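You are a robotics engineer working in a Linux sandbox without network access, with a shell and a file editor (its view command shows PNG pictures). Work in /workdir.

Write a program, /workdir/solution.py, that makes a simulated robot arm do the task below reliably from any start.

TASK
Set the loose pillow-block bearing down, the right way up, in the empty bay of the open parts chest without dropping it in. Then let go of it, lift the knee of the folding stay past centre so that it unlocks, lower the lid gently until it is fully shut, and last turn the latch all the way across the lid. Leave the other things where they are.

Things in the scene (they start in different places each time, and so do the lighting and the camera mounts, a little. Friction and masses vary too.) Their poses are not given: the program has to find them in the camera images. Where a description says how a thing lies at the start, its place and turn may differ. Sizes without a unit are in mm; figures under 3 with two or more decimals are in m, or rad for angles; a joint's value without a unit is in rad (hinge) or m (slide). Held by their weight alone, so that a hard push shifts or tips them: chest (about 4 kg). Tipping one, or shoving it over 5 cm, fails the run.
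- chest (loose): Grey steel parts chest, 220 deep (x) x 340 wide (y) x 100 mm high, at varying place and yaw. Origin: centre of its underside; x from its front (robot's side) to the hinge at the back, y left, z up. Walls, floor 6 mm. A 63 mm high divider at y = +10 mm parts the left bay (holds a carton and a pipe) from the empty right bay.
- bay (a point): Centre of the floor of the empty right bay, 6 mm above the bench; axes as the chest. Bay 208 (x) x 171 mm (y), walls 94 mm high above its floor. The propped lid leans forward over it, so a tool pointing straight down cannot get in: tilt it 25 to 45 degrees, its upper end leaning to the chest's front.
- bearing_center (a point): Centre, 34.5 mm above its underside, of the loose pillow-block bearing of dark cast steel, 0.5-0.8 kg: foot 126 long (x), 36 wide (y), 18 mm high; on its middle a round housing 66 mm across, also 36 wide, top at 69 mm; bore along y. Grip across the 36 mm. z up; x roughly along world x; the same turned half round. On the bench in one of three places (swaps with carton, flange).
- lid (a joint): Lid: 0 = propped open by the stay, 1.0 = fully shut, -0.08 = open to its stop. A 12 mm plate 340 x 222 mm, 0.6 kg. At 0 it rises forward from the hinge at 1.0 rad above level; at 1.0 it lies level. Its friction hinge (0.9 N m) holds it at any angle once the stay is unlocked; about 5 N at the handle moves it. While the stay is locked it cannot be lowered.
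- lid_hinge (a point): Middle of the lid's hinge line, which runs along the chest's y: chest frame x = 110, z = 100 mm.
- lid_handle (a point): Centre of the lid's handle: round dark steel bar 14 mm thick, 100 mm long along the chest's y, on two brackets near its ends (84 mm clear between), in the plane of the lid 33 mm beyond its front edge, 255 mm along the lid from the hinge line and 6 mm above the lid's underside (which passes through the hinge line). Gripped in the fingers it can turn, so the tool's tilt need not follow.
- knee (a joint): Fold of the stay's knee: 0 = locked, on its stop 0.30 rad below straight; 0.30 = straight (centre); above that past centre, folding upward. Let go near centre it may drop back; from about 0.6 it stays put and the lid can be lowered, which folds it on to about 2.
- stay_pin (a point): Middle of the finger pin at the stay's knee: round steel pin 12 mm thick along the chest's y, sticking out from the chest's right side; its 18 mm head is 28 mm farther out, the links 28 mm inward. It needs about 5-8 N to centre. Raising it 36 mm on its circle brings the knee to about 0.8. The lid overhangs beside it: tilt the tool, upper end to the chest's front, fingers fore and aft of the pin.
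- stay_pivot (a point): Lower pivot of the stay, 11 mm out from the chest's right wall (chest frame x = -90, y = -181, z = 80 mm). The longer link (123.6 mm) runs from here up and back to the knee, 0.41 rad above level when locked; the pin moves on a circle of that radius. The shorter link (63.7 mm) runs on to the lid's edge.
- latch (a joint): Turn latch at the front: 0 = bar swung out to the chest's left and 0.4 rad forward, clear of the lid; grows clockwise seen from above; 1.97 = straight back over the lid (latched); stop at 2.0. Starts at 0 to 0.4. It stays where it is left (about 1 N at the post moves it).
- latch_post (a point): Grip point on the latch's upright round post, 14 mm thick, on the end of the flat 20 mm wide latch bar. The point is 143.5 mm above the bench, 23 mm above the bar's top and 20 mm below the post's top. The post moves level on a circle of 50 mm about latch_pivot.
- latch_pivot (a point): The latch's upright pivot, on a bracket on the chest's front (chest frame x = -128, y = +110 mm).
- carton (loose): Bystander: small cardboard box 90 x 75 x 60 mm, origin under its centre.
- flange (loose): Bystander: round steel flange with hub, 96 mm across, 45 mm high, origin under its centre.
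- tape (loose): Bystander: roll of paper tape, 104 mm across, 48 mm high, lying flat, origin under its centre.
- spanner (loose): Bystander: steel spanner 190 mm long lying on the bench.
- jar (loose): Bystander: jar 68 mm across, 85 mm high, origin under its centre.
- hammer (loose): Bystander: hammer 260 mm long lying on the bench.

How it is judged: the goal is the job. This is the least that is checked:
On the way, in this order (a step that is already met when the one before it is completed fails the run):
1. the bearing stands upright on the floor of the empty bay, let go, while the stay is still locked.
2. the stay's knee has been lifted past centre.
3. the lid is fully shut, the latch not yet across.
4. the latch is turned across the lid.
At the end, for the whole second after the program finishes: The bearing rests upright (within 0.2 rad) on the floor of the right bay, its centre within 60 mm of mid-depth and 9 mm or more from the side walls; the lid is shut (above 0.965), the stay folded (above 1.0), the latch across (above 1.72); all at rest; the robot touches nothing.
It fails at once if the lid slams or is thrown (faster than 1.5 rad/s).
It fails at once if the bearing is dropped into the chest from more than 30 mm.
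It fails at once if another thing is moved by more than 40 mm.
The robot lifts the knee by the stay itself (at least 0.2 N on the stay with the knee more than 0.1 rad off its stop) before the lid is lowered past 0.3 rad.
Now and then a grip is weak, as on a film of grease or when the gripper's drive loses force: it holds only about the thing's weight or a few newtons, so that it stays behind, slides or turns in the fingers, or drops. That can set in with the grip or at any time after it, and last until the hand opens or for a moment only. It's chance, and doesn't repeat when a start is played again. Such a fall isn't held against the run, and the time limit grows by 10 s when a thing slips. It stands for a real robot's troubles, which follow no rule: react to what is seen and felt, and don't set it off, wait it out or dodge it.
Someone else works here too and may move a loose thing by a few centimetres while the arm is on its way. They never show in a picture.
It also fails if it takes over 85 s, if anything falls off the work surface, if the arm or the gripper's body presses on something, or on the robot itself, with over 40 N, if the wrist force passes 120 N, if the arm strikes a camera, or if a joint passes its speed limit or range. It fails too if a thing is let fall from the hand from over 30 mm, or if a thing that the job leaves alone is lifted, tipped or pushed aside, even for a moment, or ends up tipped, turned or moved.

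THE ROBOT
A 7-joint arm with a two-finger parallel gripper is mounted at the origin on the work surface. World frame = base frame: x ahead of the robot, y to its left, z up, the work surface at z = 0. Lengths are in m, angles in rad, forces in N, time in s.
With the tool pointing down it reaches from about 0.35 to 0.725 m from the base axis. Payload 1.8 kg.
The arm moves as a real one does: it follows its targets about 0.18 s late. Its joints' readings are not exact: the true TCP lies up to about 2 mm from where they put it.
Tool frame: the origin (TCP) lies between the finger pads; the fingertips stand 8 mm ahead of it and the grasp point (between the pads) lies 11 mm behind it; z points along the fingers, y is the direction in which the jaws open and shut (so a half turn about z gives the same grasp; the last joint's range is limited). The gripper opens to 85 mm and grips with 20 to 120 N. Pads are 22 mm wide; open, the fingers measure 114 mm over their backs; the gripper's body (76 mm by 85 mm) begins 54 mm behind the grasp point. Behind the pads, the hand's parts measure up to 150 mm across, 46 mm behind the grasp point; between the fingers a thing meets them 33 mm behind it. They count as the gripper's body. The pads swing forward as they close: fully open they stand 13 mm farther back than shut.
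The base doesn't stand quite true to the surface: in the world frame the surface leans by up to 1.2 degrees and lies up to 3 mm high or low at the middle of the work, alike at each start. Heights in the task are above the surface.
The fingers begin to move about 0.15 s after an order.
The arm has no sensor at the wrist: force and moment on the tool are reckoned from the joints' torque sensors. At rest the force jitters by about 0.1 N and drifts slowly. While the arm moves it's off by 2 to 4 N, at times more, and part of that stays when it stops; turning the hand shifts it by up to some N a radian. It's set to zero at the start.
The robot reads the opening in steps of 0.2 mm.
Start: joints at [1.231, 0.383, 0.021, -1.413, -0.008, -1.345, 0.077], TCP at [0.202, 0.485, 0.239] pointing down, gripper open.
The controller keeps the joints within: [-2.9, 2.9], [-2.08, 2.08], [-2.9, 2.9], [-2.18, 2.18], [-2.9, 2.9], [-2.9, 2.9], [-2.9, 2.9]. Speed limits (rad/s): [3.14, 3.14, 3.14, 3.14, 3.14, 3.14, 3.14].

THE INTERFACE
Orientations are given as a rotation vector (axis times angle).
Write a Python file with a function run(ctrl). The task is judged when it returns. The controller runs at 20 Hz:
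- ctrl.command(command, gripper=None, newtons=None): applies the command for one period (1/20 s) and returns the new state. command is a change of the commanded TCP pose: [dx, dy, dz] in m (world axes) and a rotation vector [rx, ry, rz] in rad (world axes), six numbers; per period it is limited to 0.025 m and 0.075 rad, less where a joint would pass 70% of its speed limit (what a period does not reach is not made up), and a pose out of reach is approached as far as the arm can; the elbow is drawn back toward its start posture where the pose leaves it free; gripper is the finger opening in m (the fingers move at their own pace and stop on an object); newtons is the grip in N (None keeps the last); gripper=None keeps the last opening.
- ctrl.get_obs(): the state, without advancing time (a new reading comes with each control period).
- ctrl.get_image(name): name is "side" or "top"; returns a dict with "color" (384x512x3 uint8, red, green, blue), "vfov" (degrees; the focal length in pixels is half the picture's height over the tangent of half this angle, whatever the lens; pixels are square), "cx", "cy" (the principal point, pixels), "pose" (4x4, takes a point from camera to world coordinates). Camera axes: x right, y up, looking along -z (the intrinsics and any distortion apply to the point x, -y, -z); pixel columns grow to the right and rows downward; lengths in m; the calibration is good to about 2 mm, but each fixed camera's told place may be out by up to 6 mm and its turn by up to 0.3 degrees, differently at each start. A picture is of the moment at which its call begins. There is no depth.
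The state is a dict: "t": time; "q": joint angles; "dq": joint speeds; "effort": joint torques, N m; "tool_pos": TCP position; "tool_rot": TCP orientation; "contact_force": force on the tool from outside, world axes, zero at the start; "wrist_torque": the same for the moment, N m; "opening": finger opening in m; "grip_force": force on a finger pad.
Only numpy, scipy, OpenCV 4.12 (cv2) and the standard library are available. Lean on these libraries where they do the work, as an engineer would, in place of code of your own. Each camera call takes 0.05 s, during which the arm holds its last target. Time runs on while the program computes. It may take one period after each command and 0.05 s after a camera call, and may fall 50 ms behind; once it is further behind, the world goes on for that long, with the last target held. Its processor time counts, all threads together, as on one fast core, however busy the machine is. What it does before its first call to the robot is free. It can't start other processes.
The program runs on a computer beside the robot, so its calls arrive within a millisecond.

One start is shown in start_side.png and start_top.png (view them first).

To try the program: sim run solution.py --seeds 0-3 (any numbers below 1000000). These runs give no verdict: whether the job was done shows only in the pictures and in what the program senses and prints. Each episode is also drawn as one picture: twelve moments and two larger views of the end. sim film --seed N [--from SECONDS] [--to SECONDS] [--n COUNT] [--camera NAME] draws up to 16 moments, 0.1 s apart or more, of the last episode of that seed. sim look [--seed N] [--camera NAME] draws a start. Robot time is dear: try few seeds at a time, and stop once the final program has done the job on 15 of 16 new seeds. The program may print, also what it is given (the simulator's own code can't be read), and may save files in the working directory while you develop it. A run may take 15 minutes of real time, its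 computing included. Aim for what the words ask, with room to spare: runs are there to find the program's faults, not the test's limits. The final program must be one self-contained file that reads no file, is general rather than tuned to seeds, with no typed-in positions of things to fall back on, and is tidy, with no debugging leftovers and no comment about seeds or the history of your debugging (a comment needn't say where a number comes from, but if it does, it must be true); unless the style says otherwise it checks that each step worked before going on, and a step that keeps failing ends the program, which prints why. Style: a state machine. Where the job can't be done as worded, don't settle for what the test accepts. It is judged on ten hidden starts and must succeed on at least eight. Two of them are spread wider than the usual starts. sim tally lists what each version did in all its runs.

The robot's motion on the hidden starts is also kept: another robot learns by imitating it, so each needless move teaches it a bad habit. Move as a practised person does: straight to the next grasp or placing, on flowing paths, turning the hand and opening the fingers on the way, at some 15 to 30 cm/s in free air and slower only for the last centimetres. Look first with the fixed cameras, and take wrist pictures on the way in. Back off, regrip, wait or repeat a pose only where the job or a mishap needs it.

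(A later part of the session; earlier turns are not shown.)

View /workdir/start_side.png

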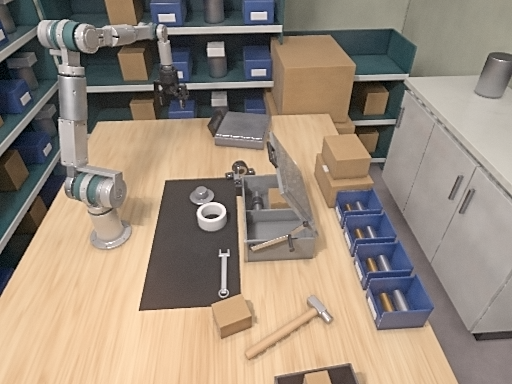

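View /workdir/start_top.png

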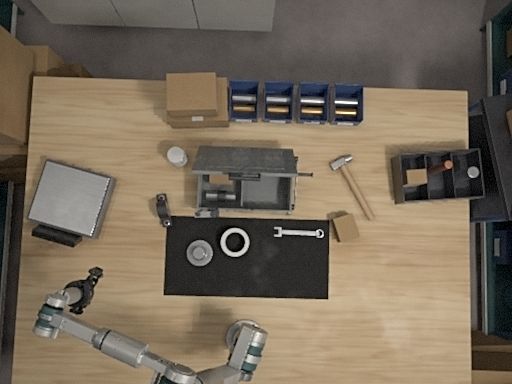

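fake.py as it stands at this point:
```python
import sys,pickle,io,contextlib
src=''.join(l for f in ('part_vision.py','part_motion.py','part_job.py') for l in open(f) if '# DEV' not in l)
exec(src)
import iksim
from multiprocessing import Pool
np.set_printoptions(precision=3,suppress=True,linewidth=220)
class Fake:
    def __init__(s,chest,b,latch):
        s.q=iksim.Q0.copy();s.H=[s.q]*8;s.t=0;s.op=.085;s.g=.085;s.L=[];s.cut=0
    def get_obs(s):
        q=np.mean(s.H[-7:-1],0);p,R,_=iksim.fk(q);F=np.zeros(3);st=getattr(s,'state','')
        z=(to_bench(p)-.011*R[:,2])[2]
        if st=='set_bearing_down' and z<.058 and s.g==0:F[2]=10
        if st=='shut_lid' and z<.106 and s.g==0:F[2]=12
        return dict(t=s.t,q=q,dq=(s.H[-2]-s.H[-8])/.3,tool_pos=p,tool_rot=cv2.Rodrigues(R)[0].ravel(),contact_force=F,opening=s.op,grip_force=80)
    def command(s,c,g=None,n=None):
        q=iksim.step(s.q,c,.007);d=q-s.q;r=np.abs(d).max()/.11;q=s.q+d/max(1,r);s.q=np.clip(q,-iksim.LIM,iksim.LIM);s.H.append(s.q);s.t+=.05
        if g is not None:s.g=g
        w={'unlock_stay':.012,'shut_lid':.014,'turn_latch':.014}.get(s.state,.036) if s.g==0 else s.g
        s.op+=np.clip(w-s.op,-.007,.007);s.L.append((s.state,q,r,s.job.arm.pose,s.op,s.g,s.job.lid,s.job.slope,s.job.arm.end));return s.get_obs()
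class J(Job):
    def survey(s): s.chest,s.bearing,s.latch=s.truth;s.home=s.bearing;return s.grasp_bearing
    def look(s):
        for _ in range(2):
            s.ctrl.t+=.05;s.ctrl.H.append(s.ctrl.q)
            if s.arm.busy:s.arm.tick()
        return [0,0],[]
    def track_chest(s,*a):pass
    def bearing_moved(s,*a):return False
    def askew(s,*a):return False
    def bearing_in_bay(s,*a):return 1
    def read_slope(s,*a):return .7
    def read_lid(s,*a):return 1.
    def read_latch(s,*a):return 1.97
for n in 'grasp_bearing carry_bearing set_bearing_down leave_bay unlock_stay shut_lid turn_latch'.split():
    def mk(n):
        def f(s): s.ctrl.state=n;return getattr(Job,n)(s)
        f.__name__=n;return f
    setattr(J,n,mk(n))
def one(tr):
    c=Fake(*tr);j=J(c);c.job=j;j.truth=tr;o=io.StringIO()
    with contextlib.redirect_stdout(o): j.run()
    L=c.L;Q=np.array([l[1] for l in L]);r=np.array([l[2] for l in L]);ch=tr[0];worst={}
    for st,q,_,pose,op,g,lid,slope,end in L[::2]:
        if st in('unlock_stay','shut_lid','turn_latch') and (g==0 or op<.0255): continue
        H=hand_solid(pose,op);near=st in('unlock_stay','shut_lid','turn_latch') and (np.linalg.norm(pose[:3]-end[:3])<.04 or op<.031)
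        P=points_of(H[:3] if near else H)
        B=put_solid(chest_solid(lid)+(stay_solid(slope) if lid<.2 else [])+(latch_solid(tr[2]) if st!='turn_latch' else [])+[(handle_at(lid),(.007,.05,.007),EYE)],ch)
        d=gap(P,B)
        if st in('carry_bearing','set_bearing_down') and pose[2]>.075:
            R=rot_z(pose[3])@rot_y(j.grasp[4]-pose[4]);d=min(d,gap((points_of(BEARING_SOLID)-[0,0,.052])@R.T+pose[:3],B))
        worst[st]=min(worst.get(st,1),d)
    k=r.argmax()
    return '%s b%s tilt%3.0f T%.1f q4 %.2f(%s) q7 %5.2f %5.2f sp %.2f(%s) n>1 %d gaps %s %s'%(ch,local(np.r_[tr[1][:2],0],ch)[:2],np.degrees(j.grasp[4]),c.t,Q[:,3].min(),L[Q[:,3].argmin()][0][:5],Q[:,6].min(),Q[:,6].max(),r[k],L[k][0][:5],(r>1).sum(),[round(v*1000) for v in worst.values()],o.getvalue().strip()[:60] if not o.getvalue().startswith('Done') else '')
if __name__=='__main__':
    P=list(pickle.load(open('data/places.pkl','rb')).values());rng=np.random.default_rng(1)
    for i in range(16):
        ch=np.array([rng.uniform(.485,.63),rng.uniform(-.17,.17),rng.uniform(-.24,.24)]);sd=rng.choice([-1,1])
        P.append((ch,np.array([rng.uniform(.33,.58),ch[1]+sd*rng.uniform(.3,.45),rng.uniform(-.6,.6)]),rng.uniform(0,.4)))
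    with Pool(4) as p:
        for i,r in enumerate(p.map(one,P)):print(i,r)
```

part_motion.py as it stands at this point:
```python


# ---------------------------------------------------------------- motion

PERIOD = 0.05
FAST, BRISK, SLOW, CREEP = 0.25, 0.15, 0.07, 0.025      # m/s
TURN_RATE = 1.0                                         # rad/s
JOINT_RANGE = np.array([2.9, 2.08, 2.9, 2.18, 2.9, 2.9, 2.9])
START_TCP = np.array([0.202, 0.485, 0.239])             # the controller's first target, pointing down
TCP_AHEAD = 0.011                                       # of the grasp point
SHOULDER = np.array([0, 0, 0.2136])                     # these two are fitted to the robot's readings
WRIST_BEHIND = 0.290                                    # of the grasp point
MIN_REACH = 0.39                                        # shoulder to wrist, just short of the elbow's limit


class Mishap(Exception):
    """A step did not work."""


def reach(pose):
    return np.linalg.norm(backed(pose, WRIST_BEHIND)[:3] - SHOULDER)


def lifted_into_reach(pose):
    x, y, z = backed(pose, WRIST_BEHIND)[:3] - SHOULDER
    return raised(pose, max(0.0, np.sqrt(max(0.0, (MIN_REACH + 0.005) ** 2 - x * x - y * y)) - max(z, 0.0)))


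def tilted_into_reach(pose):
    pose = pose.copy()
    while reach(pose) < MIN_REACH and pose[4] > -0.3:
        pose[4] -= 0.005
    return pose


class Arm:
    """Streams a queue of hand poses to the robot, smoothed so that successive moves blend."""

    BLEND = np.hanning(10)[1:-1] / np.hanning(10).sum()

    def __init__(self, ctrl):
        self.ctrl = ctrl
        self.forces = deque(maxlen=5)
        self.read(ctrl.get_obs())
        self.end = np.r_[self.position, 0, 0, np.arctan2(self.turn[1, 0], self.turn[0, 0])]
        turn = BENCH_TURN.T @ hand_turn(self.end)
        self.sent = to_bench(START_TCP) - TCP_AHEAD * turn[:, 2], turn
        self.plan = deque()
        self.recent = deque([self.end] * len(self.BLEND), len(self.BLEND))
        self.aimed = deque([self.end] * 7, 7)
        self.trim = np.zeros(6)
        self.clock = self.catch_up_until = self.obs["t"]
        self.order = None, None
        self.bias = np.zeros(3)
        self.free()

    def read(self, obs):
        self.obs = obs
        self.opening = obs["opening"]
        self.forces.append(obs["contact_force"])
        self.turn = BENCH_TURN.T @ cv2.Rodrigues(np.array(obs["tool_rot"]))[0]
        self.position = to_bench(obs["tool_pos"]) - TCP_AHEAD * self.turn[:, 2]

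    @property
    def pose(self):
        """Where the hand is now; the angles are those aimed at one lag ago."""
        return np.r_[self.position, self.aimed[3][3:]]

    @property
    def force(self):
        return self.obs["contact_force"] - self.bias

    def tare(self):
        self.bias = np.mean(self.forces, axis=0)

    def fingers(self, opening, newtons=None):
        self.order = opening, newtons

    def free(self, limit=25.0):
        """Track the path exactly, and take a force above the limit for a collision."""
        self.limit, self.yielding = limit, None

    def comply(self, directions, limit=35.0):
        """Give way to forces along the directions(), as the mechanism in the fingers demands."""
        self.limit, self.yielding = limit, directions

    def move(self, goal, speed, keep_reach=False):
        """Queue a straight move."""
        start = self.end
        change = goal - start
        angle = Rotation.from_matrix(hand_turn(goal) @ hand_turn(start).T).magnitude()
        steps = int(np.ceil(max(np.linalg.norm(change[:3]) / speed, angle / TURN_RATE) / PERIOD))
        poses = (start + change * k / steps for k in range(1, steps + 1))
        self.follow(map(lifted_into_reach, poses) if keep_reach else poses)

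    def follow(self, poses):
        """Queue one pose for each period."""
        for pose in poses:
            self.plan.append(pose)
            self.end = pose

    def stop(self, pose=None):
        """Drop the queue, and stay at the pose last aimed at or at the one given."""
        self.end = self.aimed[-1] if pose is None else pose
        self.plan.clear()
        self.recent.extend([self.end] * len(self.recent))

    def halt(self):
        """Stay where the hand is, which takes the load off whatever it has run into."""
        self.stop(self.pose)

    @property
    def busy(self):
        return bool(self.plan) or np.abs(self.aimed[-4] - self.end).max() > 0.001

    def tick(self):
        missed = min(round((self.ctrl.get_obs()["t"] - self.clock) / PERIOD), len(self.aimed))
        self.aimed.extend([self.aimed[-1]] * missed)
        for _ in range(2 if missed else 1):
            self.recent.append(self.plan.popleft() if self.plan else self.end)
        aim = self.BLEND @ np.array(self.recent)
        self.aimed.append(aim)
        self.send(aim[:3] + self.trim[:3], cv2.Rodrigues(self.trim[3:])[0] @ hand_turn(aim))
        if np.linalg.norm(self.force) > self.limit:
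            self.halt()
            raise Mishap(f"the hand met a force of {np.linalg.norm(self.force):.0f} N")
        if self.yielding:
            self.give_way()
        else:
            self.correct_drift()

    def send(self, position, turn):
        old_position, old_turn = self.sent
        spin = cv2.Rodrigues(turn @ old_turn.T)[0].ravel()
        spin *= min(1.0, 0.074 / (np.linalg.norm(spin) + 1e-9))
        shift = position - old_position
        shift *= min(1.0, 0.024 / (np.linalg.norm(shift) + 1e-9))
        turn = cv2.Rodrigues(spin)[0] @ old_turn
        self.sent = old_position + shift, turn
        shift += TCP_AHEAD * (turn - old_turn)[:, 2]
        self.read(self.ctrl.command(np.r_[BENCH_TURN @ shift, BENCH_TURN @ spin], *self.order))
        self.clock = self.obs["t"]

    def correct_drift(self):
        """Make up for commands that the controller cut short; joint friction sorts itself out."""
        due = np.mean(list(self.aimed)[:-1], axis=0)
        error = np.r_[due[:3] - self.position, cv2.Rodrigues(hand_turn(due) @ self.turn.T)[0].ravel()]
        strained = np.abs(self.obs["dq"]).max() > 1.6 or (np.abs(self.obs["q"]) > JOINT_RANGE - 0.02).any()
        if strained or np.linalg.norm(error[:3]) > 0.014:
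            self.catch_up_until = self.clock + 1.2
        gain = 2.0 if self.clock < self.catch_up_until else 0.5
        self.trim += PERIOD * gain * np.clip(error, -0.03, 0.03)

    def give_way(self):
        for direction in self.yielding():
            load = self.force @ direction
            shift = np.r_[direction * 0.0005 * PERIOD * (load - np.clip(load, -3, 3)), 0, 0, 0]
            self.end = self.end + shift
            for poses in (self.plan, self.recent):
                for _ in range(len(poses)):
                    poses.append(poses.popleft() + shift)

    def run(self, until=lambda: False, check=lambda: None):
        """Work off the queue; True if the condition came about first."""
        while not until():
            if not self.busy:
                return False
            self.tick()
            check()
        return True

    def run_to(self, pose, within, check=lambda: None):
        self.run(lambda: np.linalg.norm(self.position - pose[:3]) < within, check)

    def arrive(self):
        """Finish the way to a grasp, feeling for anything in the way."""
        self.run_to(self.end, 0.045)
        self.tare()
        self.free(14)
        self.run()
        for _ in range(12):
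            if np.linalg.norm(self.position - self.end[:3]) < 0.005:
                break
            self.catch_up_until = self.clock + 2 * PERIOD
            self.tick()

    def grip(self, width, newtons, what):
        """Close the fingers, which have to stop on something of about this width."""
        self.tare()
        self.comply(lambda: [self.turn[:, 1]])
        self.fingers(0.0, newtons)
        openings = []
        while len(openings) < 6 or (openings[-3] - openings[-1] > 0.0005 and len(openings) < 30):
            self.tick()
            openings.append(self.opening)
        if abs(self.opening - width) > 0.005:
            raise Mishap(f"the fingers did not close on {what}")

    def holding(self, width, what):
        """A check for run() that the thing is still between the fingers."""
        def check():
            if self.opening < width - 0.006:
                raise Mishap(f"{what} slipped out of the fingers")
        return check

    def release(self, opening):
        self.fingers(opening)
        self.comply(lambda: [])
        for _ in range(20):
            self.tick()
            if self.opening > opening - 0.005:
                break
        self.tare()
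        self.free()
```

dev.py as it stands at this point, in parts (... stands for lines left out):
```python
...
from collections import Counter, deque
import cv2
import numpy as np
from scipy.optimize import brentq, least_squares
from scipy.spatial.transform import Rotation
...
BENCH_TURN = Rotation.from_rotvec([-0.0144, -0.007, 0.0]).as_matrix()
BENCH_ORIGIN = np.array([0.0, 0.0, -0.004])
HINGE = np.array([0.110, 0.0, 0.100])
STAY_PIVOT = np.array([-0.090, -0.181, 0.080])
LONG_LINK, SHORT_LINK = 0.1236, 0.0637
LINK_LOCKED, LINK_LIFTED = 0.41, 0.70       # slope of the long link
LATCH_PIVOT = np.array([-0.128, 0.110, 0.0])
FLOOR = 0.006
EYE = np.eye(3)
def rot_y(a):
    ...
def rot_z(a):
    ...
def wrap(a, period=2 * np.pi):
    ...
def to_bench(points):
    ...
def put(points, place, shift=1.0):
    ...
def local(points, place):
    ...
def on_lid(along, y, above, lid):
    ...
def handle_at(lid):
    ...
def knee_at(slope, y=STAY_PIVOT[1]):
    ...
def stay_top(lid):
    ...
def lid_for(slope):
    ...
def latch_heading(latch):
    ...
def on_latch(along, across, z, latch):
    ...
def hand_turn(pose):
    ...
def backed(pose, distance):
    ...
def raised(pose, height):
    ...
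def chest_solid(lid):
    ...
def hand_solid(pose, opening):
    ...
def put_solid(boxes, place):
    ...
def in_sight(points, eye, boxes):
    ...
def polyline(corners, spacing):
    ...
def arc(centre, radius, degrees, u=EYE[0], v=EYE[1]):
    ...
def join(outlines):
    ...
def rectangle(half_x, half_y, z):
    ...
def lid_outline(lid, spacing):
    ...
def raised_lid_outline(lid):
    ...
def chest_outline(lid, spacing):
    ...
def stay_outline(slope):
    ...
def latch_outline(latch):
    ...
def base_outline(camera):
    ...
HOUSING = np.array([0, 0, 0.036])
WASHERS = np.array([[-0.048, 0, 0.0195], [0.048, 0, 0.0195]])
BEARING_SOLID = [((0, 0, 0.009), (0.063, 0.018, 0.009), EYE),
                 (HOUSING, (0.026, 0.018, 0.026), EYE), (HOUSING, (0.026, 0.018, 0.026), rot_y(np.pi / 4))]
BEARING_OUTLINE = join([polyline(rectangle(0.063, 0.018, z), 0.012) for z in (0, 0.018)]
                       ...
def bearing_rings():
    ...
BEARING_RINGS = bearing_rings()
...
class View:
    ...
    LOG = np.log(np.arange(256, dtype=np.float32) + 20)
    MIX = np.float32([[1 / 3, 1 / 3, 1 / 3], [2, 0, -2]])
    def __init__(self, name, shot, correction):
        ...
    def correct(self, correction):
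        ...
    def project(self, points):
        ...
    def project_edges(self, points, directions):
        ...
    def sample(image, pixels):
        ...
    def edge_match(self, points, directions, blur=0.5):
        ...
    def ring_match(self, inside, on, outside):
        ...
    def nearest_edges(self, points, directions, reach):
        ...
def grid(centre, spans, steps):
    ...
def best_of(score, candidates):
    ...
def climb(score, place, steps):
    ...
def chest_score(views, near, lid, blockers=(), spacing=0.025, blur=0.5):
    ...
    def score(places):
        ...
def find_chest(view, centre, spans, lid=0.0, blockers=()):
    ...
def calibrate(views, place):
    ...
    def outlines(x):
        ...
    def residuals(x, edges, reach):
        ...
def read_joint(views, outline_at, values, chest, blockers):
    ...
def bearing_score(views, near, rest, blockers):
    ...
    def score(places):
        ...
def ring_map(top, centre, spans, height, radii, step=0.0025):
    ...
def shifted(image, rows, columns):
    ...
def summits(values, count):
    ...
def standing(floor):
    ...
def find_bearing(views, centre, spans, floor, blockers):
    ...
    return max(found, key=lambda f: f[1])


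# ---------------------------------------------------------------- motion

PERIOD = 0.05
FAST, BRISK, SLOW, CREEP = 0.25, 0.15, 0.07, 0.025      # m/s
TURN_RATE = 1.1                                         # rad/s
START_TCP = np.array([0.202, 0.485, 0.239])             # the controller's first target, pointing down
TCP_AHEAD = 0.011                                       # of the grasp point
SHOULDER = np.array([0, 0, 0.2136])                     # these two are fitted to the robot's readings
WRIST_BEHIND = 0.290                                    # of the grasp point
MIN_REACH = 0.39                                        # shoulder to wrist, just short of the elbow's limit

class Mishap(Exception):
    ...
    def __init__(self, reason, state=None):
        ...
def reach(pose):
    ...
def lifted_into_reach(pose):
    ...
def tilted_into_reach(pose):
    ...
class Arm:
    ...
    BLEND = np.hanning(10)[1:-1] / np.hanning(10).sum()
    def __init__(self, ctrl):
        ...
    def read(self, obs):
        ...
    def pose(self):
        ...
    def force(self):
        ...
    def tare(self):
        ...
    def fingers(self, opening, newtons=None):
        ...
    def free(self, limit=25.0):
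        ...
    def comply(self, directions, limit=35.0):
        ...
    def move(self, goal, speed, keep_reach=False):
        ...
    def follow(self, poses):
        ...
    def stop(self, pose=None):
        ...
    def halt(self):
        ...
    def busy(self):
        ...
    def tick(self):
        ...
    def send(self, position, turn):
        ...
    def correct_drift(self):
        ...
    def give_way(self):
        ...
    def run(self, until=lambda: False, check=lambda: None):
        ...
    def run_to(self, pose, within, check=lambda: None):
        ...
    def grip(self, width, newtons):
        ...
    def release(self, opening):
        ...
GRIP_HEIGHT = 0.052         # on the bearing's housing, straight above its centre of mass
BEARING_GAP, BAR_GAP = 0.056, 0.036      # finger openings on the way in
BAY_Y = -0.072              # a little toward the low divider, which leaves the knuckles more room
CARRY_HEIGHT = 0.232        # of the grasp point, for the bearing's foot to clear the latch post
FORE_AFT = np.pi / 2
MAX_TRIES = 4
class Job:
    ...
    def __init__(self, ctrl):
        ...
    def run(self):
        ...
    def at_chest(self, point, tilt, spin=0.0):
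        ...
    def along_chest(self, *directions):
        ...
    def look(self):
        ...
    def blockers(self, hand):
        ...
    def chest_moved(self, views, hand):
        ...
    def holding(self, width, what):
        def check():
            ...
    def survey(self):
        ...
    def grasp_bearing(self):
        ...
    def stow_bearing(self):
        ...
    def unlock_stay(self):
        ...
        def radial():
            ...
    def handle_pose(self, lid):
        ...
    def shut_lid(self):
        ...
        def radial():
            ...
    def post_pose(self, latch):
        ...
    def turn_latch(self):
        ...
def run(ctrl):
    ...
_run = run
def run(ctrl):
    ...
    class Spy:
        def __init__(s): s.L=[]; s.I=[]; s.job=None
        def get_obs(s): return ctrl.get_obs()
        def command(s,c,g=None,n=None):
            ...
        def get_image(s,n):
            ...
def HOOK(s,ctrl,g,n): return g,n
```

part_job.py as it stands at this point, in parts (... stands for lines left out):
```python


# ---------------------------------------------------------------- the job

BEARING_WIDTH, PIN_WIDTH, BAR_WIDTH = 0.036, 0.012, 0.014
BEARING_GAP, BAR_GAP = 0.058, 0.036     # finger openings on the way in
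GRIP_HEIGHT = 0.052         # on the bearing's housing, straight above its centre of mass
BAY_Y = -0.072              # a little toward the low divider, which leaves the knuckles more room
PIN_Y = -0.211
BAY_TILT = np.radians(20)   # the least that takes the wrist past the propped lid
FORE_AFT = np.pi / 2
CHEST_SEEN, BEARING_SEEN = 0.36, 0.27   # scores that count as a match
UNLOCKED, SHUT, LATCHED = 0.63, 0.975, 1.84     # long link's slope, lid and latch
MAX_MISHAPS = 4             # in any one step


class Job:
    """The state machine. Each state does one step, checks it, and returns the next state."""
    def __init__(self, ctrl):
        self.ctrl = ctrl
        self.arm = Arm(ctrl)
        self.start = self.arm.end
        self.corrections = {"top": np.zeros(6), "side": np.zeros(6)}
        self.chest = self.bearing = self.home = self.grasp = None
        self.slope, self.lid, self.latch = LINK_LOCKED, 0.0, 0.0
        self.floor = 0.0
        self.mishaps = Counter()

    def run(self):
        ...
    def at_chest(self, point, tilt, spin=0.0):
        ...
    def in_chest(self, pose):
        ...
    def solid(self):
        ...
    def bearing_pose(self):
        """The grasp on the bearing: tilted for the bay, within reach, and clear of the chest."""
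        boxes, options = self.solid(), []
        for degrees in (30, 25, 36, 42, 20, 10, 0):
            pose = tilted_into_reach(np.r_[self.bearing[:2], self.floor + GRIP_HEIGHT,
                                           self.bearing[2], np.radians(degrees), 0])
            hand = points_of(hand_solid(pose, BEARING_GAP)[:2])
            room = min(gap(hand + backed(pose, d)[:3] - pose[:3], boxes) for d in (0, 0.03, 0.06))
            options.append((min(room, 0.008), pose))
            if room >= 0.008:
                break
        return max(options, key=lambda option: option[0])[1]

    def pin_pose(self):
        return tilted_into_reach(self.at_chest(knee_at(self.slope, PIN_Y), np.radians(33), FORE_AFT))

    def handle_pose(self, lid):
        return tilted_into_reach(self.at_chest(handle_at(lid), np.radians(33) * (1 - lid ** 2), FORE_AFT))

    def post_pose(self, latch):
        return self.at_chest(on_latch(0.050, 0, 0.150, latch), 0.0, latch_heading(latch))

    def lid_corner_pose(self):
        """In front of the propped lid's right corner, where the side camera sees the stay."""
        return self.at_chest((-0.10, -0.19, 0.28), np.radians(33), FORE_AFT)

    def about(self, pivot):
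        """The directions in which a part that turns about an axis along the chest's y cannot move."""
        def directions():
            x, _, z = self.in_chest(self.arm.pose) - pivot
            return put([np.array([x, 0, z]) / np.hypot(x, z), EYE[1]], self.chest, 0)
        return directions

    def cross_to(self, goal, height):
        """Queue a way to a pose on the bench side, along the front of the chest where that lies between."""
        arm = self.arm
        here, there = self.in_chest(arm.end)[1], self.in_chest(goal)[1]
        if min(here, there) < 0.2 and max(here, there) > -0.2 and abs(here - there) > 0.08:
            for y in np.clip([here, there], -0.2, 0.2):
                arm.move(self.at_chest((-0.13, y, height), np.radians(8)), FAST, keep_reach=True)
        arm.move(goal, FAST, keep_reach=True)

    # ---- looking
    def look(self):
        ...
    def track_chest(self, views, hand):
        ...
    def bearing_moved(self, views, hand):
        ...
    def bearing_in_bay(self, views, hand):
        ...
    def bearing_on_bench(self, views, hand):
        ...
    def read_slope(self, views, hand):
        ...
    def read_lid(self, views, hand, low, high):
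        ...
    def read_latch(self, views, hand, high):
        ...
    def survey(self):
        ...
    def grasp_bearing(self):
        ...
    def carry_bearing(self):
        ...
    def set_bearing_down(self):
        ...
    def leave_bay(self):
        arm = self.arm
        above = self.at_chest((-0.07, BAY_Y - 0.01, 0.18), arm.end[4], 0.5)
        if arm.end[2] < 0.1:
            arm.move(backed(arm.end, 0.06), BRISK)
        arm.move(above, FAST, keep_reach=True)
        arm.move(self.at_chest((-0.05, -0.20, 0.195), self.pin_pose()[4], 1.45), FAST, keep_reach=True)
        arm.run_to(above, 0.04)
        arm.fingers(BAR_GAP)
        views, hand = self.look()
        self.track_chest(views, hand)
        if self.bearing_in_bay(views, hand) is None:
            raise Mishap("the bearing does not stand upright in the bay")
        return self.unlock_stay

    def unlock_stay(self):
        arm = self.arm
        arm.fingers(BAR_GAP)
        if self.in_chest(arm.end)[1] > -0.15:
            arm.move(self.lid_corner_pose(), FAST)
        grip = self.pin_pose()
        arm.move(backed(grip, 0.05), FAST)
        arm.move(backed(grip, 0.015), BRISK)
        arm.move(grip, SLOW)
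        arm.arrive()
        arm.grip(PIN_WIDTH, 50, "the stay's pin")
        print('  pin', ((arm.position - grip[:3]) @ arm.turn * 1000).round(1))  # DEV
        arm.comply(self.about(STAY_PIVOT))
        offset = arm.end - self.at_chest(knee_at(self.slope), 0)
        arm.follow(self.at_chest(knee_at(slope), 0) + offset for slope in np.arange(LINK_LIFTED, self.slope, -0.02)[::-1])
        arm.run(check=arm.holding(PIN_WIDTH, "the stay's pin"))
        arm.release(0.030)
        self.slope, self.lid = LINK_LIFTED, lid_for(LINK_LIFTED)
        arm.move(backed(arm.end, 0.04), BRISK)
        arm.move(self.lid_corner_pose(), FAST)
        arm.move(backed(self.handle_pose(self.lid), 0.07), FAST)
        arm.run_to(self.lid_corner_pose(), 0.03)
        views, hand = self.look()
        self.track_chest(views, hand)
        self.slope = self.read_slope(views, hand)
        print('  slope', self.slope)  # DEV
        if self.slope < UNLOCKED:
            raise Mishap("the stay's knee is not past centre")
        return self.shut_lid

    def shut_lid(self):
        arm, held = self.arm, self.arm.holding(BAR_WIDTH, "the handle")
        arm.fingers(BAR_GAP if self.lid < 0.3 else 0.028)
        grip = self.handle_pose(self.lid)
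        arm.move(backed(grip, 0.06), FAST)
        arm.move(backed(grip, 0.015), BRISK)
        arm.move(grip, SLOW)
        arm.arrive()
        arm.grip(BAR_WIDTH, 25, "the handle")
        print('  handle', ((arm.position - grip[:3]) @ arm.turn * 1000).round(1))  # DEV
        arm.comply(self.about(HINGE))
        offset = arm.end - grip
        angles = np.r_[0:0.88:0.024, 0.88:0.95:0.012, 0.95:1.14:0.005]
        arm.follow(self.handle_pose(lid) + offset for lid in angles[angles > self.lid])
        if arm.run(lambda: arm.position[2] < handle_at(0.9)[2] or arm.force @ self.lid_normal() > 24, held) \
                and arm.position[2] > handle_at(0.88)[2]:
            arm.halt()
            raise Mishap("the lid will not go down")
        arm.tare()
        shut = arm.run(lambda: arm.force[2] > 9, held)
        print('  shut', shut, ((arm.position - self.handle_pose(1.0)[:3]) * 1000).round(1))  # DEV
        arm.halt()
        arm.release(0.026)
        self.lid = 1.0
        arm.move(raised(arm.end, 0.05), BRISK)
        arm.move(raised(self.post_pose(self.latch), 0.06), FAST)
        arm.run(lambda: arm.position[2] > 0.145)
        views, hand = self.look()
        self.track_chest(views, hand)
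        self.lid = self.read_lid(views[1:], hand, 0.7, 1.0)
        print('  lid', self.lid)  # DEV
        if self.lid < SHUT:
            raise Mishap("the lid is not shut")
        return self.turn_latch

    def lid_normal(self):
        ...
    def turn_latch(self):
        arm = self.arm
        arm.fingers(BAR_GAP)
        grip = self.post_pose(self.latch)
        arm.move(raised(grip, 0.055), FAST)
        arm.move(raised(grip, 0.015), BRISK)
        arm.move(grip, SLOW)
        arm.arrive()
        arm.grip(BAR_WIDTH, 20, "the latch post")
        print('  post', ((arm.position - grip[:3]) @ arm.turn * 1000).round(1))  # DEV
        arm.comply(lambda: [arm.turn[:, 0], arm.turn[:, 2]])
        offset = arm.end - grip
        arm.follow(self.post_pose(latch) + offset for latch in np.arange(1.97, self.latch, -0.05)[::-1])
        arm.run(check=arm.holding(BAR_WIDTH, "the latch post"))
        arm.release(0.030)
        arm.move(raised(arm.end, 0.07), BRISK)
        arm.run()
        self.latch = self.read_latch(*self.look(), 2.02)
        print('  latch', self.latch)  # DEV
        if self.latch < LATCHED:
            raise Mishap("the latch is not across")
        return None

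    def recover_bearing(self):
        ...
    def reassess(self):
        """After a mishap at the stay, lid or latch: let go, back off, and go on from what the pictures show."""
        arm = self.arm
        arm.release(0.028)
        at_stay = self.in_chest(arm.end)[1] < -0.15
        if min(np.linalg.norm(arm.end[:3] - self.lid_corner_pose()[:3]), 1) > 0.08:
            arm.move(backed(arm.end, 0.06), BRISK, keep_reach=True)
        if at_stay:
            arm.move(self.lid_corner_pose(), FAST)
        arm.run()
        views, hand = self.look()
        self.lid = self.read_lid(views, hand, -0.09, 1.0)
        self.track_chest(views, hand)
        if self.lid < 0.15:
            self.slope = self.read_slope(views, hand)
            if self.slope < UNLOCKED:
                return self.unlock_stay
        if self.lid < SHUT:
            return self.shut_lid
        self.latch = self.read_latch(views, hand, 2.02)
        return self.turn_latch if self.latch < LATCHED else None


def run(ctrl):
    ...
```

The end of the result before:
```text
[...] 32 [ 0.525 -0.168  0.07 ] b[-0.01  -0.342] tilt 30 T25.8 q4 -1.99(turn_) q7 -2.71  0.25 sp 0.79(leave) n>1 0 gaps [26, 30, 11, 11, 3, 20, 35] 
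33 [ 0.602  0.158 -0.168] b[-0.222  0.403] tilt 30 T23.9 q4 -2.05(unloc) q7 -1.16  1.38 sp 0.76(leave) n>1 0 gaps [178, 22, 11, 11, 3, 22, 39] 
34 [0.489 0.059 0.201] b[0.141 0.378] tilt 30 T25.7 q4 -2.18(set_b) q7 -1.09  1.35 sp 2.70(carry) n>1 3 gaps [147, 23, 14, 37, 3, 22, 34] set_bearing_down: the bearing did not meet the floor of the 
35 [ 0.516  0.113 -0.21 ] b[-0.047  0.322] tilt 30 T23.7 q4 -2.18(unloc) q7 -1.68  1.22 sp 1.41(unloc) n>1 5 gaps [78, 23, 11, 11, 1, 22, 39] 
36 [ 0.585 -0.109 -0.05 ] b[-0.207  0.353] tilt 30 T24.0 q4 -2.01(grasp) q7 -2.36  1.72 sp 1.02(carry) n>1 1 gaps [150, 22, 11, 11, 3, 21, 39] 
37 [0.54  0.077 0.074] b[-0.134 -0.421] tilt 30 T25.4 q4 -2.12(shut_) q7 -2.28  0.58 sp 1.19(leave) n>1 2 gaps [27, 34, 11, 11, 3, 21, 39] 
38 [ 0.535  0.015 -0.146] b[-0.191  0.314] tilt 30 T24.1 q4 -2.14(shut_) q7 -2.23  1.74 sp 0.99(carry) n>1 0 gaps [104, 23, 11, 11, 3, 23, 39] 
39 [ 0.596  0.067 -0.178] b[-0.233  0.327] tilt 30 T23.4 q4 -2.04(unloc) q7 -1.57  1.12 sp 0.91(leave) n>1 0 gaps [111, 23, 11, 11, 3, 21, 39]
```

```bash
cd /workdir; python3 - <<'E'
s=open('part_motion.py').read()
s=s.replace('''        for _ in range(2 if missed else 1):
            self.recent.append(self.plan.popleft() if self.plan else self.end)
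''','''        self.recent.append(self.plan.popleft() if self.plan else self.end)
''')
s=s.replace("MIN_REACH = 0.39  ","MIN_REACH = 0.40  ").replace("(MIN_REACH + 0.005) ** 2","MIN_REACH ** 2")
s=s.replace('''def tilted_into_reach(pose):
    pose = pose.copy()
    while reach(pose) < MIN_REACH and''','''def tilted_into_reach(pose, least=MIN_REACH):
    pose = pose.copy()
    while reach(pose) < least and''')
s=s.replace("TURN_RATE = 1.0 ","TURN_RATE = 1.1 ")
open('part_motion.py','w').write(s)
s=open('part_job.py').read()
s=s.replace("BAY_Y = -0.072  ","BAY_Y = -0.076  ").replace("np.radians(33) * (1 - lid ** 2)","np.radians(33) * max(1 - lid, 0)")
s=s.replace('''        for degrees in (30, 25, 36, 42, 20, 10, 0):
            pose = tilted_into_reach(np.r_[self.bearing[:2], self.floor + GRIP_HEIGHT,
                                           self.bearing[2], np.radians(degrees), 0])
''','''        in_bay = tilted_into_reach(self.at_chest((0, BAY_Y, FLOOR + GRIP_HEIGHT), np.radians(42)))
        for tilt in np.minimum(np.radians([30, 25, 36, 42, 20, 10, 0]), max(in_bay[4], BAY_TILT)):
            pose = np.r_[self.bearing[:2], self.floor + GRIP_HEIGHT, self.bearing[2], tilt, 0]
            pose = tilted_into_reach(pose, MIN_REACH - 0.012)
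''')
s=s.replace("np.radians(33), FORE_AFT))\n\n    def handle_pose","np.radians(36), FORE_AFT))\n\n    def handle_pose")
open('part_job.py','w').write(s)
E
OMP_NUM_THREADS=1 python3 fake.py | awk 'NR<14||NR>24'; python3 - <<'E'
exec(open('/workdir/part_vision.py').read())
for tilt in (20,25,30,36,42):
  for sl in (.41,.7):
    p=np.r_[knee_at(sl,-.211),0,np.radians(tilt),np.pi/2];H=hand_solid(p,.03);C=chest_solid(lid_for(sl));S=stay_solid(sl)
    print(tilt,sl,[[round(gap(points_of([h]),b)*1000) for b in ([C[2]],C[3:],S[1:])] for h in H[:5]])
E
```

```text
0 [ 0.595 -0.029 -0.041] b[-0.077  0.484] tilt 30 T24.7 q4 -1.95(leave) q7 -2.25  1.12 sp 0.71(unloc) n>1 0 gaps [242, 22, 14, 14, 8, 23, 36] 
1 [ 0.593 -0.01   0.135] b[-0.029  0.38 ] tilt 30 T24.2 q4 -1.93(carry) q7 -2.46  1.34 sp 0.66(unloc) n>1 0 gaps [146, 22, 14, 14, 8, 20, 33] 
2 [ 0.591 -0.094 -0.118] b[-0.109  0.519] tilt 30 T24.7 q4 -1.93(leave) q7 -2.30  1.40 sp 0.70(unloc) n>1 0 gaps [279, 22, 14, 14, 8, 20, 33] 
3 [ 0.547 -0.039  0.026] b[-0.03  -0.284] tilt 30 T25.5 q4 -2.02(leave) q7 -2.60  0.41 sp 0.75(unloc) n>1 0 gaps [26, 20, 14, 14, 8, 23, 36] 
4 [ 0.613 -0.037 -0.122] b[-0.169  0.41 ] tilt 30 T24.5 q4 -1.94(unloc) q7 -2.04  1.50 sp 0.70(unloc) n>1 0 gaps [180, 22, 14, 14, 8, 23, 36] 
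5 [ 0.584  0.135 -0.06 ] b[-0.114  0.332] tilt 30 T24.0 q4 -2.08(unloc) q7 -1.52  1.37 sp 0.75(unloc) n>1 0 gaps [91, 22, 14, 14, 8, 23, 34] 
6 [ 0.553 -0.127 -0.039] b[0.008 0.48 ] tilt 30 T24.7 q4 -1.98(carry) q7 -2.65  0.55 sp 0.68(carry) n>1 0 gaps [218, 22, 14, 14, 8, 20, 33] 
7 [ 0.561 -0.043 -0.08 ] b[-0.098 -0.248] tilt 30 T25.8 q4 -2.01(leave) q7 -2.46  0.47 sp 1.05(grasp) n>1 4 gaps [26, 17, 14, 14, 8, 20, 33] 
8 [ 0.514  0.003 -0.135] b[-0.042  0.292] tilt 25 T24.0 q4 -2.08(shut_) q7 -2.62  1.25 sp 0.97(unloc) n>1 0 gaps [53, 22, 16, 16, 4, 23, 36] 
9 [ 0.592  0.063 -0.077] b[-0.037 -0.398] tilt 30 T26.3 q4 -2.02(unloc) q7 -1.89  0.60 sp 0.77(unloc) n>1 0 gaps [27, 33, 14, 14, 8, 23, 36] 
10 [ 0.612 -0.053 -0.103] b[-0.172  0.409] tilt 30 T24.2 q4 -1.92(leave) q7 -2.13  1.13 sp 0.68(unloc) n>1 0 gaps [171, 22, 15, 14, 8, 23, 36] 
11 [ 0.6   -0.048 -0.138] b[-0.118 -0.245] tilt 30 T25.7 q4 -1.97(grasp) q7 -2.18  0.45 sp 1.12(grasp) n>1 3 gaps [19, 19, 14, 14, 8, 23, 35] 
12 [ 0.566 -0.002 -0.086] b[-0.193  0.229] tilt 25 T23.9 q4 -2.12(grasp) q7 -2.29  1.30 sp 0.85(unloc) n>1 0 gaps [35, 22, 16, 16, 8, 23, 36] 
24 [ 0.559  0.153 -0.171] b[-0.211  0.332] tilt 30 T23.9 q4 -2.13(unloc) q7 -1.18  1.05 sp 0.65(unloc) n>1 0 gaps [100, 22, 15, 14, 5, 23, 36] 
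25 [ 0.565 -0.161  0.122] b[-0.057  0.359] tilt 26 T24.7 q4 -2.13(grasp) q7 -2.74  0.35 sp 0.61(unloc) n>1 0 gaps [110, 22, 16, 15, 8, 23, 36] 
26 [ 0.551 -0.124 -0.047] b[-0.174  0.405] tilt 30 T24.3 q4 -2.02(carry) q7 -2.65  1.60 sp 0.70(carry) n>1 0 gaps [173, 22, 15, 14, 8, 23, 36] 
27 [0.627 0.157 0.108] b[-0.198 -0.322] tilt 25 T25.7 q4 -2.08(grasp) q7 -1.76  0.52 sp 0.66(unloc) n>1 0 gaps [27, 35, 16, 16, 8, 20, 33] 
28 [ 0.56  -0.131  0.059] b[-0.102 -0.432] tilt 30 T26.7 q4 -1.92(turn_) q7 -2.65  0.23 sp 0.62(unloc) n>1 0 gaps [26, 34, 14, 14, 8, 20, 34] 
29 [ 0.552 -0.149  0.068] b[0.018 0.389] tilt 30 T24.4 q4 -2.04(carry) q7 -2.77  1.16 sp 0.72(carry) n>1 0 gaps [152, 21, 14, 14, 8, 23, 36] 
30 [0.559 0.004 0.121] b[-0.073 -0.397] tilt 30 T26.2 q4 -1.99(leave) q7 -2.55  0.38 sp 0.72(unloc) n>1 0 gaps [26, 33, 14, 14, 8, 23, 34] 
31 [ 0.601 -0.105 -0.201] b[ 0.029 -0.432] tilt 30 T27.2 q4 -1.92(leave) q7 -2.17  0.40 sp 0.69(unloc) n>1 0 gaps [26, 32, 14, 14, 8, 20, 34] 
32 [ 0.525 -0.168  0.07 ] b[-0.01  -0.342] tilt 30 T26.3 q4 -1.99(turn_) q7 -2.80  0.25 sp 0.60(unloc) n>1 0 gaps [26, 30, 14, 14, 8, 20, 33] 
33 [ 0.602  0.158 -0.168] b[-0.222  0.403] tilt 30 T24.3 q4 -2.09(unloc) q7 -1.02  1.38 sp 0.57(unloc) n>1 0 gaps [178, 23, 14, 14, 8, 23, 36] 
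34 [0.489 0.059 0.201] b[0.141 0.378] tilt 25 T24.5 q4 -2.12(shut_) q7 -2.88  1.26 sp 0.91(carry) n>1 0 gaps [145, 22, 16, 16, 8, 23, 36] 
35 [ 0.516  0.113 -0.21 ] b[-0.047  0.322] tilt 25 T24.1 q4 -2.18(unloc) q7 -1.64  1.12 sp 0.84(unloc) n>1 0 gaps [77, 23, 16, 16, 0, 20, 34] 
36 [ 0.585 -0.109 -0.05 ] b[-0.207  0.353] tilt 30 T24.4 q4 -2.00(grasp) q7 -2.45  1.72 sp 0.66(unloc) n>1 0 gaps [150, 22, 15, 15, 8, 23, 36] 
37 [0.54  0.077 0.074] b[-0.134 -0.421] tilt 30 T25.9 q4 -2.08(leave) q7 -2.42  0.58 sp 0.84(unloc) n>1 0 gaps [27, 34, 14, 14, 8, 20, 33] 
38 [ 0.535  0.015 -0.146] b[-0.191  0.314] tilt 29 T24.4 q4 -2.09(unloc) q7 -2.40  1.71 sp 0.96(unloc) n>1 0 gaps [103, 22, 15, 15, 6, 23, 34] 
39 [ 0.596  0.067 -0.178] b[-0.233  0.327] tilt 30 T23.9 q4 -2.08(unloc) q7 -1.53  1.12 sp 0.74(unloc) n>1 0 gaps [111, 23, 14, 15, 8, 20, 34] 
20 0.41 [[21, 42, 6], [3, 65, 26], [6, 149, 111], [74, 30, 14], [66, 38, 12]]
20 0.7 [[21, 70, 25], [3, 96, 46], [18, 179, 131], [67, 44, 14], [58, 65, 14]]
25 0.41 [[21, 36, 10], [3, 60, 31], [7, 141, 117], [76, 30, 14], [69, 35, 10]]
25 0.7 [[21, 64, 25], [3, 90, 46], [20, 172, 131], [68, 43, 14], [61, 61, 14]]
30 0.41 [[21, 31, 15], [8, 55, 36], [17, 133, 122], [77, 30, 14], [72, 32, 8]]
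30 0.7 [[21, 57, 25], [3, 85, 46], [25, 163, 131], [70, 41, 14], [64, 58, 13]]
36 0.41 [[21, 26, 9], [18, 48, 35], [31, 122, 120], [77, 30, 14], [75, 29, 7]]
36 0.7 [[21, 50, 25], [8, 78, 46], [33, 152, 131], [72, 41, 14], [67, 53, 12]]
42 0.41 [[21, 22, 5], [24, 41, 29], [46, 110, 113], [75, 30, 14], [76, 26, 7]]
42 0.7 [[21, 43, 22], [13, 71, 44], [44, 140, 130], [70, 40, 14], [69, 49, 10]]
```

```bash
cd /workdir; python3 - <<'E'
s=open('part_job.py').read()
a=s.index('    def pin_pose');b=s.index('    def about(')
s=s[:a]+'''    def pin_pose(self):
        """The upper end leans to the front and a little outward, away from the lid; the pads lie along the pin."""
        outward = 0.25
        pose = self.at_chest(knee_at(self.slope, PIN_Y), np.radians(38)) + [0, 0, 0, outward, 0, 0]
        pose = tilted_into_reach(pose)
        pose[5] = self.fore_aft - np.arctan(np.cos(pose[4]) * np.tan(outward))
        return pose

    def handle_pose(self, lid):
        return tilted_into_reach(self.at_chest(handle_at(lid), np.radians(33) * max(1 - lid, 0), self.fore_aft))

    def post_pose(self, latch):
        """The hand turns with the latch, so that the post does not roll out of the fingers."""
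        return self.at_chest(on_latch(0.050, 0, 0.150, latch), 0.0, self.post_spin - latch)

    def choose_post_spin(self):
        """Turn the hand no more than is needed to leave the last joint room for the latch's sweep."""
        excess = self.arm.obs["q"][6] + LATCH_ACROSS - self.latch - (JOINT_RANGE[6] - 0.3)
        self.post_spin = self.arm.pose[5] + max(excess, 0) + self.latch

    def lid_corner_pose(self):
        """In front of the propped lid's right corner, where the side camera sees the stay."""
        return self.at_chest((-0.10, -0.19, 0.28), np.radians(33), self.fore_aft)

'''+s[b:]
s=s.replace("FORE_AFT = np.pi / 2\n","LATCH_ACROSS = 1.97\n").replace("        self.floor = 0.0\n","        self.fore_aft = self.post_spin = 0.0\n").replace("self.floor + GRIP_HEIGHT","GRIP_HEIGHT").replace("self.floor","0.0")
s=s.replace('''        above = self.at_chest((-0.07, BAY_Y - 0.01, 0.18), arm.end[4], 0.5)
''','''        self.fore_aft = np.pi / 2 if arm.obs["q"][6] > 0.6 else -np.pi / 2      # suits the last joint's range
        above = self.at_chest((-0.07, BAY_Y - 0.01, 0.18), arm.end[4], 0.3 * self.fore_aft)
''').replace("arm.move(self.at_chest((-0.05, -0.20, 0.195), self.pin_pose()[4], 1.45), FAST, keep_reach=True)","arm.move(np.r_[put((-0.04, -0.21, 0.195), self.chest)[0], self.pin_pose()[3:]], FAST, keep_reach=True)")
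s=s.replace('''        arm.move(raised(arm.end, 0.05), BRISK)
        arm.move(raised(self.post''','''        self.choose_post_spin()
        arm.move(raised(arm.end, 0.05), BRISK)
        arm.move(raised(self.post''')
s=s.replace('''        arm.comply(lambda: [arm.turn[:, 0], arm.turn[:, 2]])
''','''        arm.comply(self.about(LATCH_PIVOT, 2))
''').replace("np.arange(1.97, self.latch","np.arange(LATCH_ACROSS, self.latch")
a=s.index('    def about(');b=s.index('    def cross_to')
s=s[:a]+'''    def about(self, pivot, axis):
        """A function for the directions in which the hand cannot move a part that turns about a chest axis."""
        def directions():
            radial = (self.in_chest(self.arm.pose) - pivot) * (1 - EYE[axis])
            return put([radial / np.linalg.norm(radial), EYE[axis]], self.chest, 0)
        return directions

'''+s[b:]
s=s.replace("about(STAY_PIVOT)","about(STAY_PIVOT, 1)").replace("about(HINGE)","about(HINGE, 1)")
s=s.replace('''        return self.turn_latch if self.latch < LATCHED''','''        self.choose_post_spin()
        return self.turn_latch if self.latch < LATCHED''')
open('part_job.py','w').write(s)
E
OMP_NUM_THREADS=1 python3 fake.py; python3 - <<'E'
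import fake,pickle,numpy as np
P=pickle.load(open('data/places.pkl','rb'));tr=P[11]
c=fake.Fake(*tr);j=fake.J(c);c.job=j;j.truth=tr;j.run()
for l in c.L[20:100:4]:print(l[1],round(l[2],2),l[3])
E
```

```text
0 [ 0.595 -0.029 -0.041] b[-0.077  0.484] tilt 30 T24.7 q4 -1.91(leave) q7 -0.52  2.71 sp 0.50(unloc) n>1 0 gaps [242, 22, 14, 14, 14, 20, 33] 
1 [ 0.593 -0.01   0.135] b[-0.029  0.38 ] tilt 30 T24.3 q4 -1.93(carry) q7 -0.86  2.70 sp 0.55(carry) n>1 0 gaps [146, 22, 14, 14, 14, 23, 36] 
2 [ 0.591 -0.094 -0.118] b[-0.109  0.519] tilt 30 T24.7 q4 -1.89(leave) q7 -0.60  2.72 sp 0.50(carry) n>1 0 gaps [279, 22, 14, 14, 14, 23, 36] 
3 [ 0.547 -0.039  0.026] b[-0.03  -0.284] tilt 30 T25.6 q4 -1.99(leave) q7 -1.41  2.68 sp 0.63(shut_) n>1 0 gaps [26, 20, 14, 14, 14, 20, 35] 
4 [ 0.613 -0.037 -0.122] b[-0.169  0.41 ] tilt 30 T24.5 q4 -1.89(leave) q7 -0.30  2.74 sp 0.52(unloc) n>1 0 gaps [180, 22, 14, 14, 14, 20, 33] 
5 [ 0.584  0.135 -0.06 ] b[-0.114  0.332] tilt 30 T24.1 q4 -1.96(leave) q7  0.09  2.79 sp 0.97(unloc) n>1 0 gaps [91, 22, 14, 14, 14, 21, 35] 
6 [ 0.553 -0.127 -0.039] b[0.008 0.48 ] tilt 30 T24.7 q4 -1.98(carry) q7 -1.09  2.70 sp 0.68(carry) n>1 0 gaps [218, 22, 14, 14, 14, 23, 36] 
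7 [ 0.561 -0.043 -0.08 ] b[-0.098 -0.248] tilt 30 T25.8 q4 -1.98(leave) q7 -1.91  2.69 sp 1.05(grasp) n>1 4 gaps [26, 17, 14, 14, 14, 23, 36] 
8 [ 0.514  0.003 -0.135] b[-0.042  0.292] tilt 25 T24.1 q4 -2.06(leave) q7 -0.28  2.61 sp 2.31(unloc) n>1 7 gaps [53, 22, 16, 16, 7, 18, 31] 
9 [ 0.592  0.063 -0.077] b[-0.037 -0.398] tilt 30 T26.5 q4 -1.95(leave) q7 -1.13  2.77 sp 0.76(unloc) n>1 0 gaps [27, 33, 14, 14, 14, 20, 32] 
10 [ 0.612 -0.053 -0.103] b[-0.172  0.409] tilt 30 T24.2 q4 -1.87(leave) q7 -0.42  2.73 sp 0.47(unloc) n>1 0 gaps [171, 22, 15, 14, 14, 20, 33] 
11 [ 0.6   -0.048 -0.138] b[-0.118 -0.245] tilt 30 T25.7 q4 -1.97(grasp) q7 -1.57  2.75 sp 1.12(grasp) n>1 3 gaps [19, 19, 14, 14, 14, 21, 36] 
12 [ 0.566 -0.002 -0.086] b[-0.193  0.229] tilt 25 T24.0 q4 -2.12(grasp) q7 -0.31  2.69 sp 0.77(unloc) n>1 0 gaps [35, 22, 16, 16, 14, 20, 33] 
13 [ 0.529  0.059 -0.072] b[-0.139  0.336] tilt 28 T24.2 q4 -2.08(leave) q7 -0.09  2.62 sp 2.23(unloc) n>1 8 gaps [100, 23, 15, 15, 7, 18, 31] 
14 [ 0.57  -0.018  0.11 ] b[-0.052  0.321] tilt 30 T23.9 q4 -1.97(carry) q7 -0.93  2.69 sp 0.64(carry) n>1 0 gaps [83, 22, 14, 14, 14, 20, 33] 
15 [ 0.6    0.045 -0.134] b[-0.125  0.268] tilt 30 T24.1 q4 -1.95(leave) q7  0.04  2.76 sp 0.78(unloc) n>1 0 gaps [26, 22, 14, 15, 14, 23, 35] 
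16 [ 0.609  0.053 -0.043] b[-0.159  0.245] tilt 30 T23.8 q4 -1.91(leave) q7 -0.12  2.74 sp 0.62(unloc) n>1 0 gaps [33, 19, 14, 15, 14, 23, 36] 
17 [ 0.555 -0.026 -0.036] b[-0.205 -0.33 ] tilt 30 T26.3 q4 -1.99(leave) q7 -2.05  2.69 sp 0.82(grasp) n>1 0 gaps [26, 34, 14, 14, 14, 23, 36] 
18 [0.579 0.07  0.067] b[-0.151 -0.405] tilt 30 T26.2 q4 -1.95(leave) q7 -1.81  2.72 sp 0.65(grasp) n>1 0 gaps [26, 34, 14, 14, 14, 23, 36] 
19 [ 0.608  0.048 -0.125] b[-0.308  0.337] tilt 30 T24.0 q4 -1.98(grasp) q7  0.05  2.76 sp 0.72(unloc) n>1 0 gaps [173, 23, 14, 15, 14, 23, 36] 
20 [ 0.58  -0.088  0.009] b[-0.009  0.4  ] tilt 30 T24.6 q4 -1.93(carry) q7 -0.94  2.71 sp 0.58(carry) n>1 0 gaps [139, 22, 14, 14, 14, 23, 36] 
21 [ 0.568  0.108 -0.125] b[ 0.011 -0.467] tilt 30 T26.5 q4 -2.04(carry) q7 -1.01  2.80 sp 1.24(unloc) n>1 5 gaps [27, 24, 14, 14, 14, 20, 36] 
22 [0.566 0.058 0.046] b[-0.044 -0.308] tilt 30 T25.6 q4 -1.99(leave) q7 -1.51  2.69 sp 0.75(grasp) n>1 0 gaps [26, 31, 14, 14, 14, 23, 36] 
23 [ 0.579  0.068 -0.118] b[-0.152 -0.527] tilt 30 T27.0 q4 -1.98(leave) q7 -1.34  2.79 sp 1.03(unloc) n>1 2 gaps [27, 24, 14, 14, 14, 20, 33] 
24 [ 0.559  0.153 -0.171] b[-0.211  0.332] tilt 30 T24.0 q4 -2.01(unloc) q7  0.09  2.84 sp 1.21(unloc) n>1 5 gaps [100, 22, 15, 14, 3, 20, 32] 
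25 [ 0.565 -0.161  0.122] b[-0.057  0.359] tilt 26 T24.7 q4 -2.13(grasp) q7 -1.15  2.69 sp 0.57(carry) n>1 0 gaps [110, 22, 16, 15, 14, 20, 34] 
26 [ 0.551 -0.124 -0.047] b[-0.174  0.405] tilt 30 T24.4 q4 -2.02(carry) q7 -1.07  2.69 sp 0.70(carry) n>1 0 gaps [173, 22, 15, 14, 14, 20, 33] 
27 [0.627 0.157 0.108] b[-0.198 -0.322] tilt 25 T25.7 q4 -2.08(grasp) q7 -0.49  2.77 sp 0.51(unloc) n>1 0 gaps [27, 35, 16, 16, 14, 23, 36] 
28 [ 0.56  -0.131  0.059] b[-0.102 -0.432] tilt 30 T26.7 q4 -1.86(grasp) q7 -1.19  2.69 sp 0.50(leave) n>1 0 gaps [26, 34, 14, 14, 14, 23, 36] 
29 [ 0.552 -0.149  0.068] b[0.018 0.389] tilt 30 T24.4 q4 -2.04(carry) q7 -1.32  2.60 sp 0.72(carry) n>1 0 gaps [152, 21, 14, 14, 14, 20, 33] 
30 [0.559 0.004 0.121] b[-0.073 -0.397] tilt 30 T26.3 q4 -1.96(leave) q7 -1.61  2.68 sp 0.57(shut_) n>1 0 gaps [26, 33, 14, 14, 14, 21, 33] 
31 [ 0.601 -0.105 -0.201] b[ 0.029 -0.432] tilt 30 T27.2 q4 -1.87(leave) q7 -1.56  2.75 sp 0.58(carry) n>1 0 gaps [26, 32, 14, 14, 14, 23, 36] 
32 [ 0.525 -0.168  0.07 ] b[-0.01  -0.342] tilt 30 T26.4 q4 -1.95(grasp) q7 -1.31  2.63 sp 0.52(leave) n>1 0 gaps [26, 30, 14, 14, 14, 23, 36] 
33 [ 0.602  0.158 -0.168] b[-0.222  0.403] tilt 30 T24.4 q4 -1.96(unloc) q7  0.09  2.83 sp 0.92(unloc) n>1 0 gaps [178, 23, 14, 14, 14, 20, 32] 
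34 [0.489 0.059 0.201] b[0.141 0.378] tilt 25 T24.6 q4 -2.08(shut_) q7 -0.87  2.72 sp 0.91(carry) n>1 0 gaps [145, 22, 16, 16, 14, 20, 35] 
35 [ 0.516  0.113 -0.21 ] b[-0.047  0.322] tilt 25 T24.3 q4 -2.07(set_b) q7  0.09  2.82 sp 1.64(unloc) n>1 6 gaps [77, 23, 16, 16, -3, 21, 35] 
36 [ 0.585 -0.109 -0.05 ] b[-0.207  0.353] tilt 30 T24.4 q4 -2.00(grasp) q7 -0.83  2.71 sp 0.66(carry) n>1 0 gaps [150, 22, 15, 15, 14, 20, 33] 
37 [0.54  0.077 0.074] b[-0.134 -0.421] tilt 30 T26.0 q4 -2.05(leave) q7 -1.76  2.66 sp 0.91(unloc) n>1 0 gaps [27, 34, 14, 14, 14, 23, 32] 
38 [ 0.535  0.015 -0.146] b[-0.191  0.314] tilt 29 T24.7 q4 -2.09(leave) q7 -0.11  2.62 sp 2.31(unloc) n>1 7 gaps [103, 22, 15, 15, 9, 18, 30] 
39 [ 0.596  0.067 -0.178] b[-0.233  0.327] tilt 30 T23.9 q4 -1.96(leave) q7  0.09  2.79 sp 0.97(unloc) n>1 0 gaps [111, 23, 14, 15, 14, 23, 36] 
Done: the bearing is in the bay, the lid is shut and the latch is across.
[ 1.048  0.317 -0.229 -1.601  0.    -1.194  0.312] 0.12 [ 0.314  0.365  0.242 -0.057  0.058  0.689]
[ 0.989  0.327 -0.281 -1.61   0.012 -1.161  0.352] 0.14 [ 0.347  0.329  0.236 -0.073  0.074  0.554]
[ 0.924  0.348 -0.328 -1.606  0.029 -1.13   0.388] 0.15 [ 0.381  0.293  0.23  -0.089  0.09   0.42 ]
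[ 0.853  0.379 -0.37  -1.589  0.054 -1.102  0.422] 0.17 [ 0.415  0.257  0.225 -0.105  0.106  0.285]
[ 0.777  0.415 -0.405 -1.563  0.084 -1.079  0.453] 0.17 [ 0.449  0.221  0.219 -0.12   0.122  0.151]
[ 0.71   0.406 -0.43  -1.587  0.1   -1.056  0.414] 0.17 [ 0.48   0.185  0.213 -0.134  0.136  0.031]
[ 0.642  0.367 -0.451 -1.639  0.106 -1.036  0.317] 0.23 [ 0.493  0.142  0.211 -0.138  0.14   0.   ]
[ 0.563  0.338 -0.471 -1.677  0.116 -1.022  0.21 ] 0.25 [ 0.489  0.093  0.21  -0.138  0.14   0.   ]
[ 0.473  0.32  -0.488 -1.699  0.132 -1.015  0.092] 0.28 [ 0.482  0.043  0.21  -0.138  0.14   0.   ]
[ 0.37   0.314 -0.502 -1.705  0.153 -1.014 -0.034] 0.29 [ 0.475 -0.006  0.21  -0.138  0.14   0.   ]
[ 0.258  0.32  -0.511 -1.696  0.18  -1.02  -0.166] 0.3 [ 0.468 -0.056  0.21  -0.138  0.14   0.   ]
[ 0.137  0.338 -0.515 -1.671  0.211 -1.033 -0.299] 0.3 [ 0.461 -0.105  0.21  -0.138  0.14   0.   ]
[ 0.014  0.363 -0.511 -1.64   0.244 -1.041 -0.43 ] 0.31 [ 0.455 -0.154  0.21  -0.138  0.14   0.   ]
[-0.1    0.34  -0.486 -1.736  0.331 -0.888 -0.637] 0.62 [ 0.447 -0.202  0.208 -0.13   0.158  0.   ]
[-0.31   0.311 -0.382 -1.892  0.569 -0.682 -1.035] 1.11 [ 0.436 -0.237  0.188 -0.055  0.332  0.   ]
[-0.508  0.34  -0.263 -1.964  0.814 -0.602 -1.394] 0.5 [ 0.418 -0.262  0.148 -0.002  0.453  0.   ]
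[-0.538  0.398 -0.217 -1.967  0.891 -0.551 -1.473] 0.15 [ 0.416 -0.272  0.123  0.028  0.522  0.   ]
[-0.556  0.449 -0.178 -1.961  0.946 -0.507 -1.523] 0.1 [ 0.43  -0.275  0.09   0.028  0.524  0.   ]
[-0.568  0.479 -0.154 -1.957  0.978 -0.482 -1.554] 0.06 [ 0.439 -0.275  0.074  0.028  0.524  0.   ]
[-0.573  0.49  -0.144 -1.955  0.99  -0.473 -1.566] 0.01 [ 0.447 -0.275  0.06   0.028  0.524  0.   ]
```

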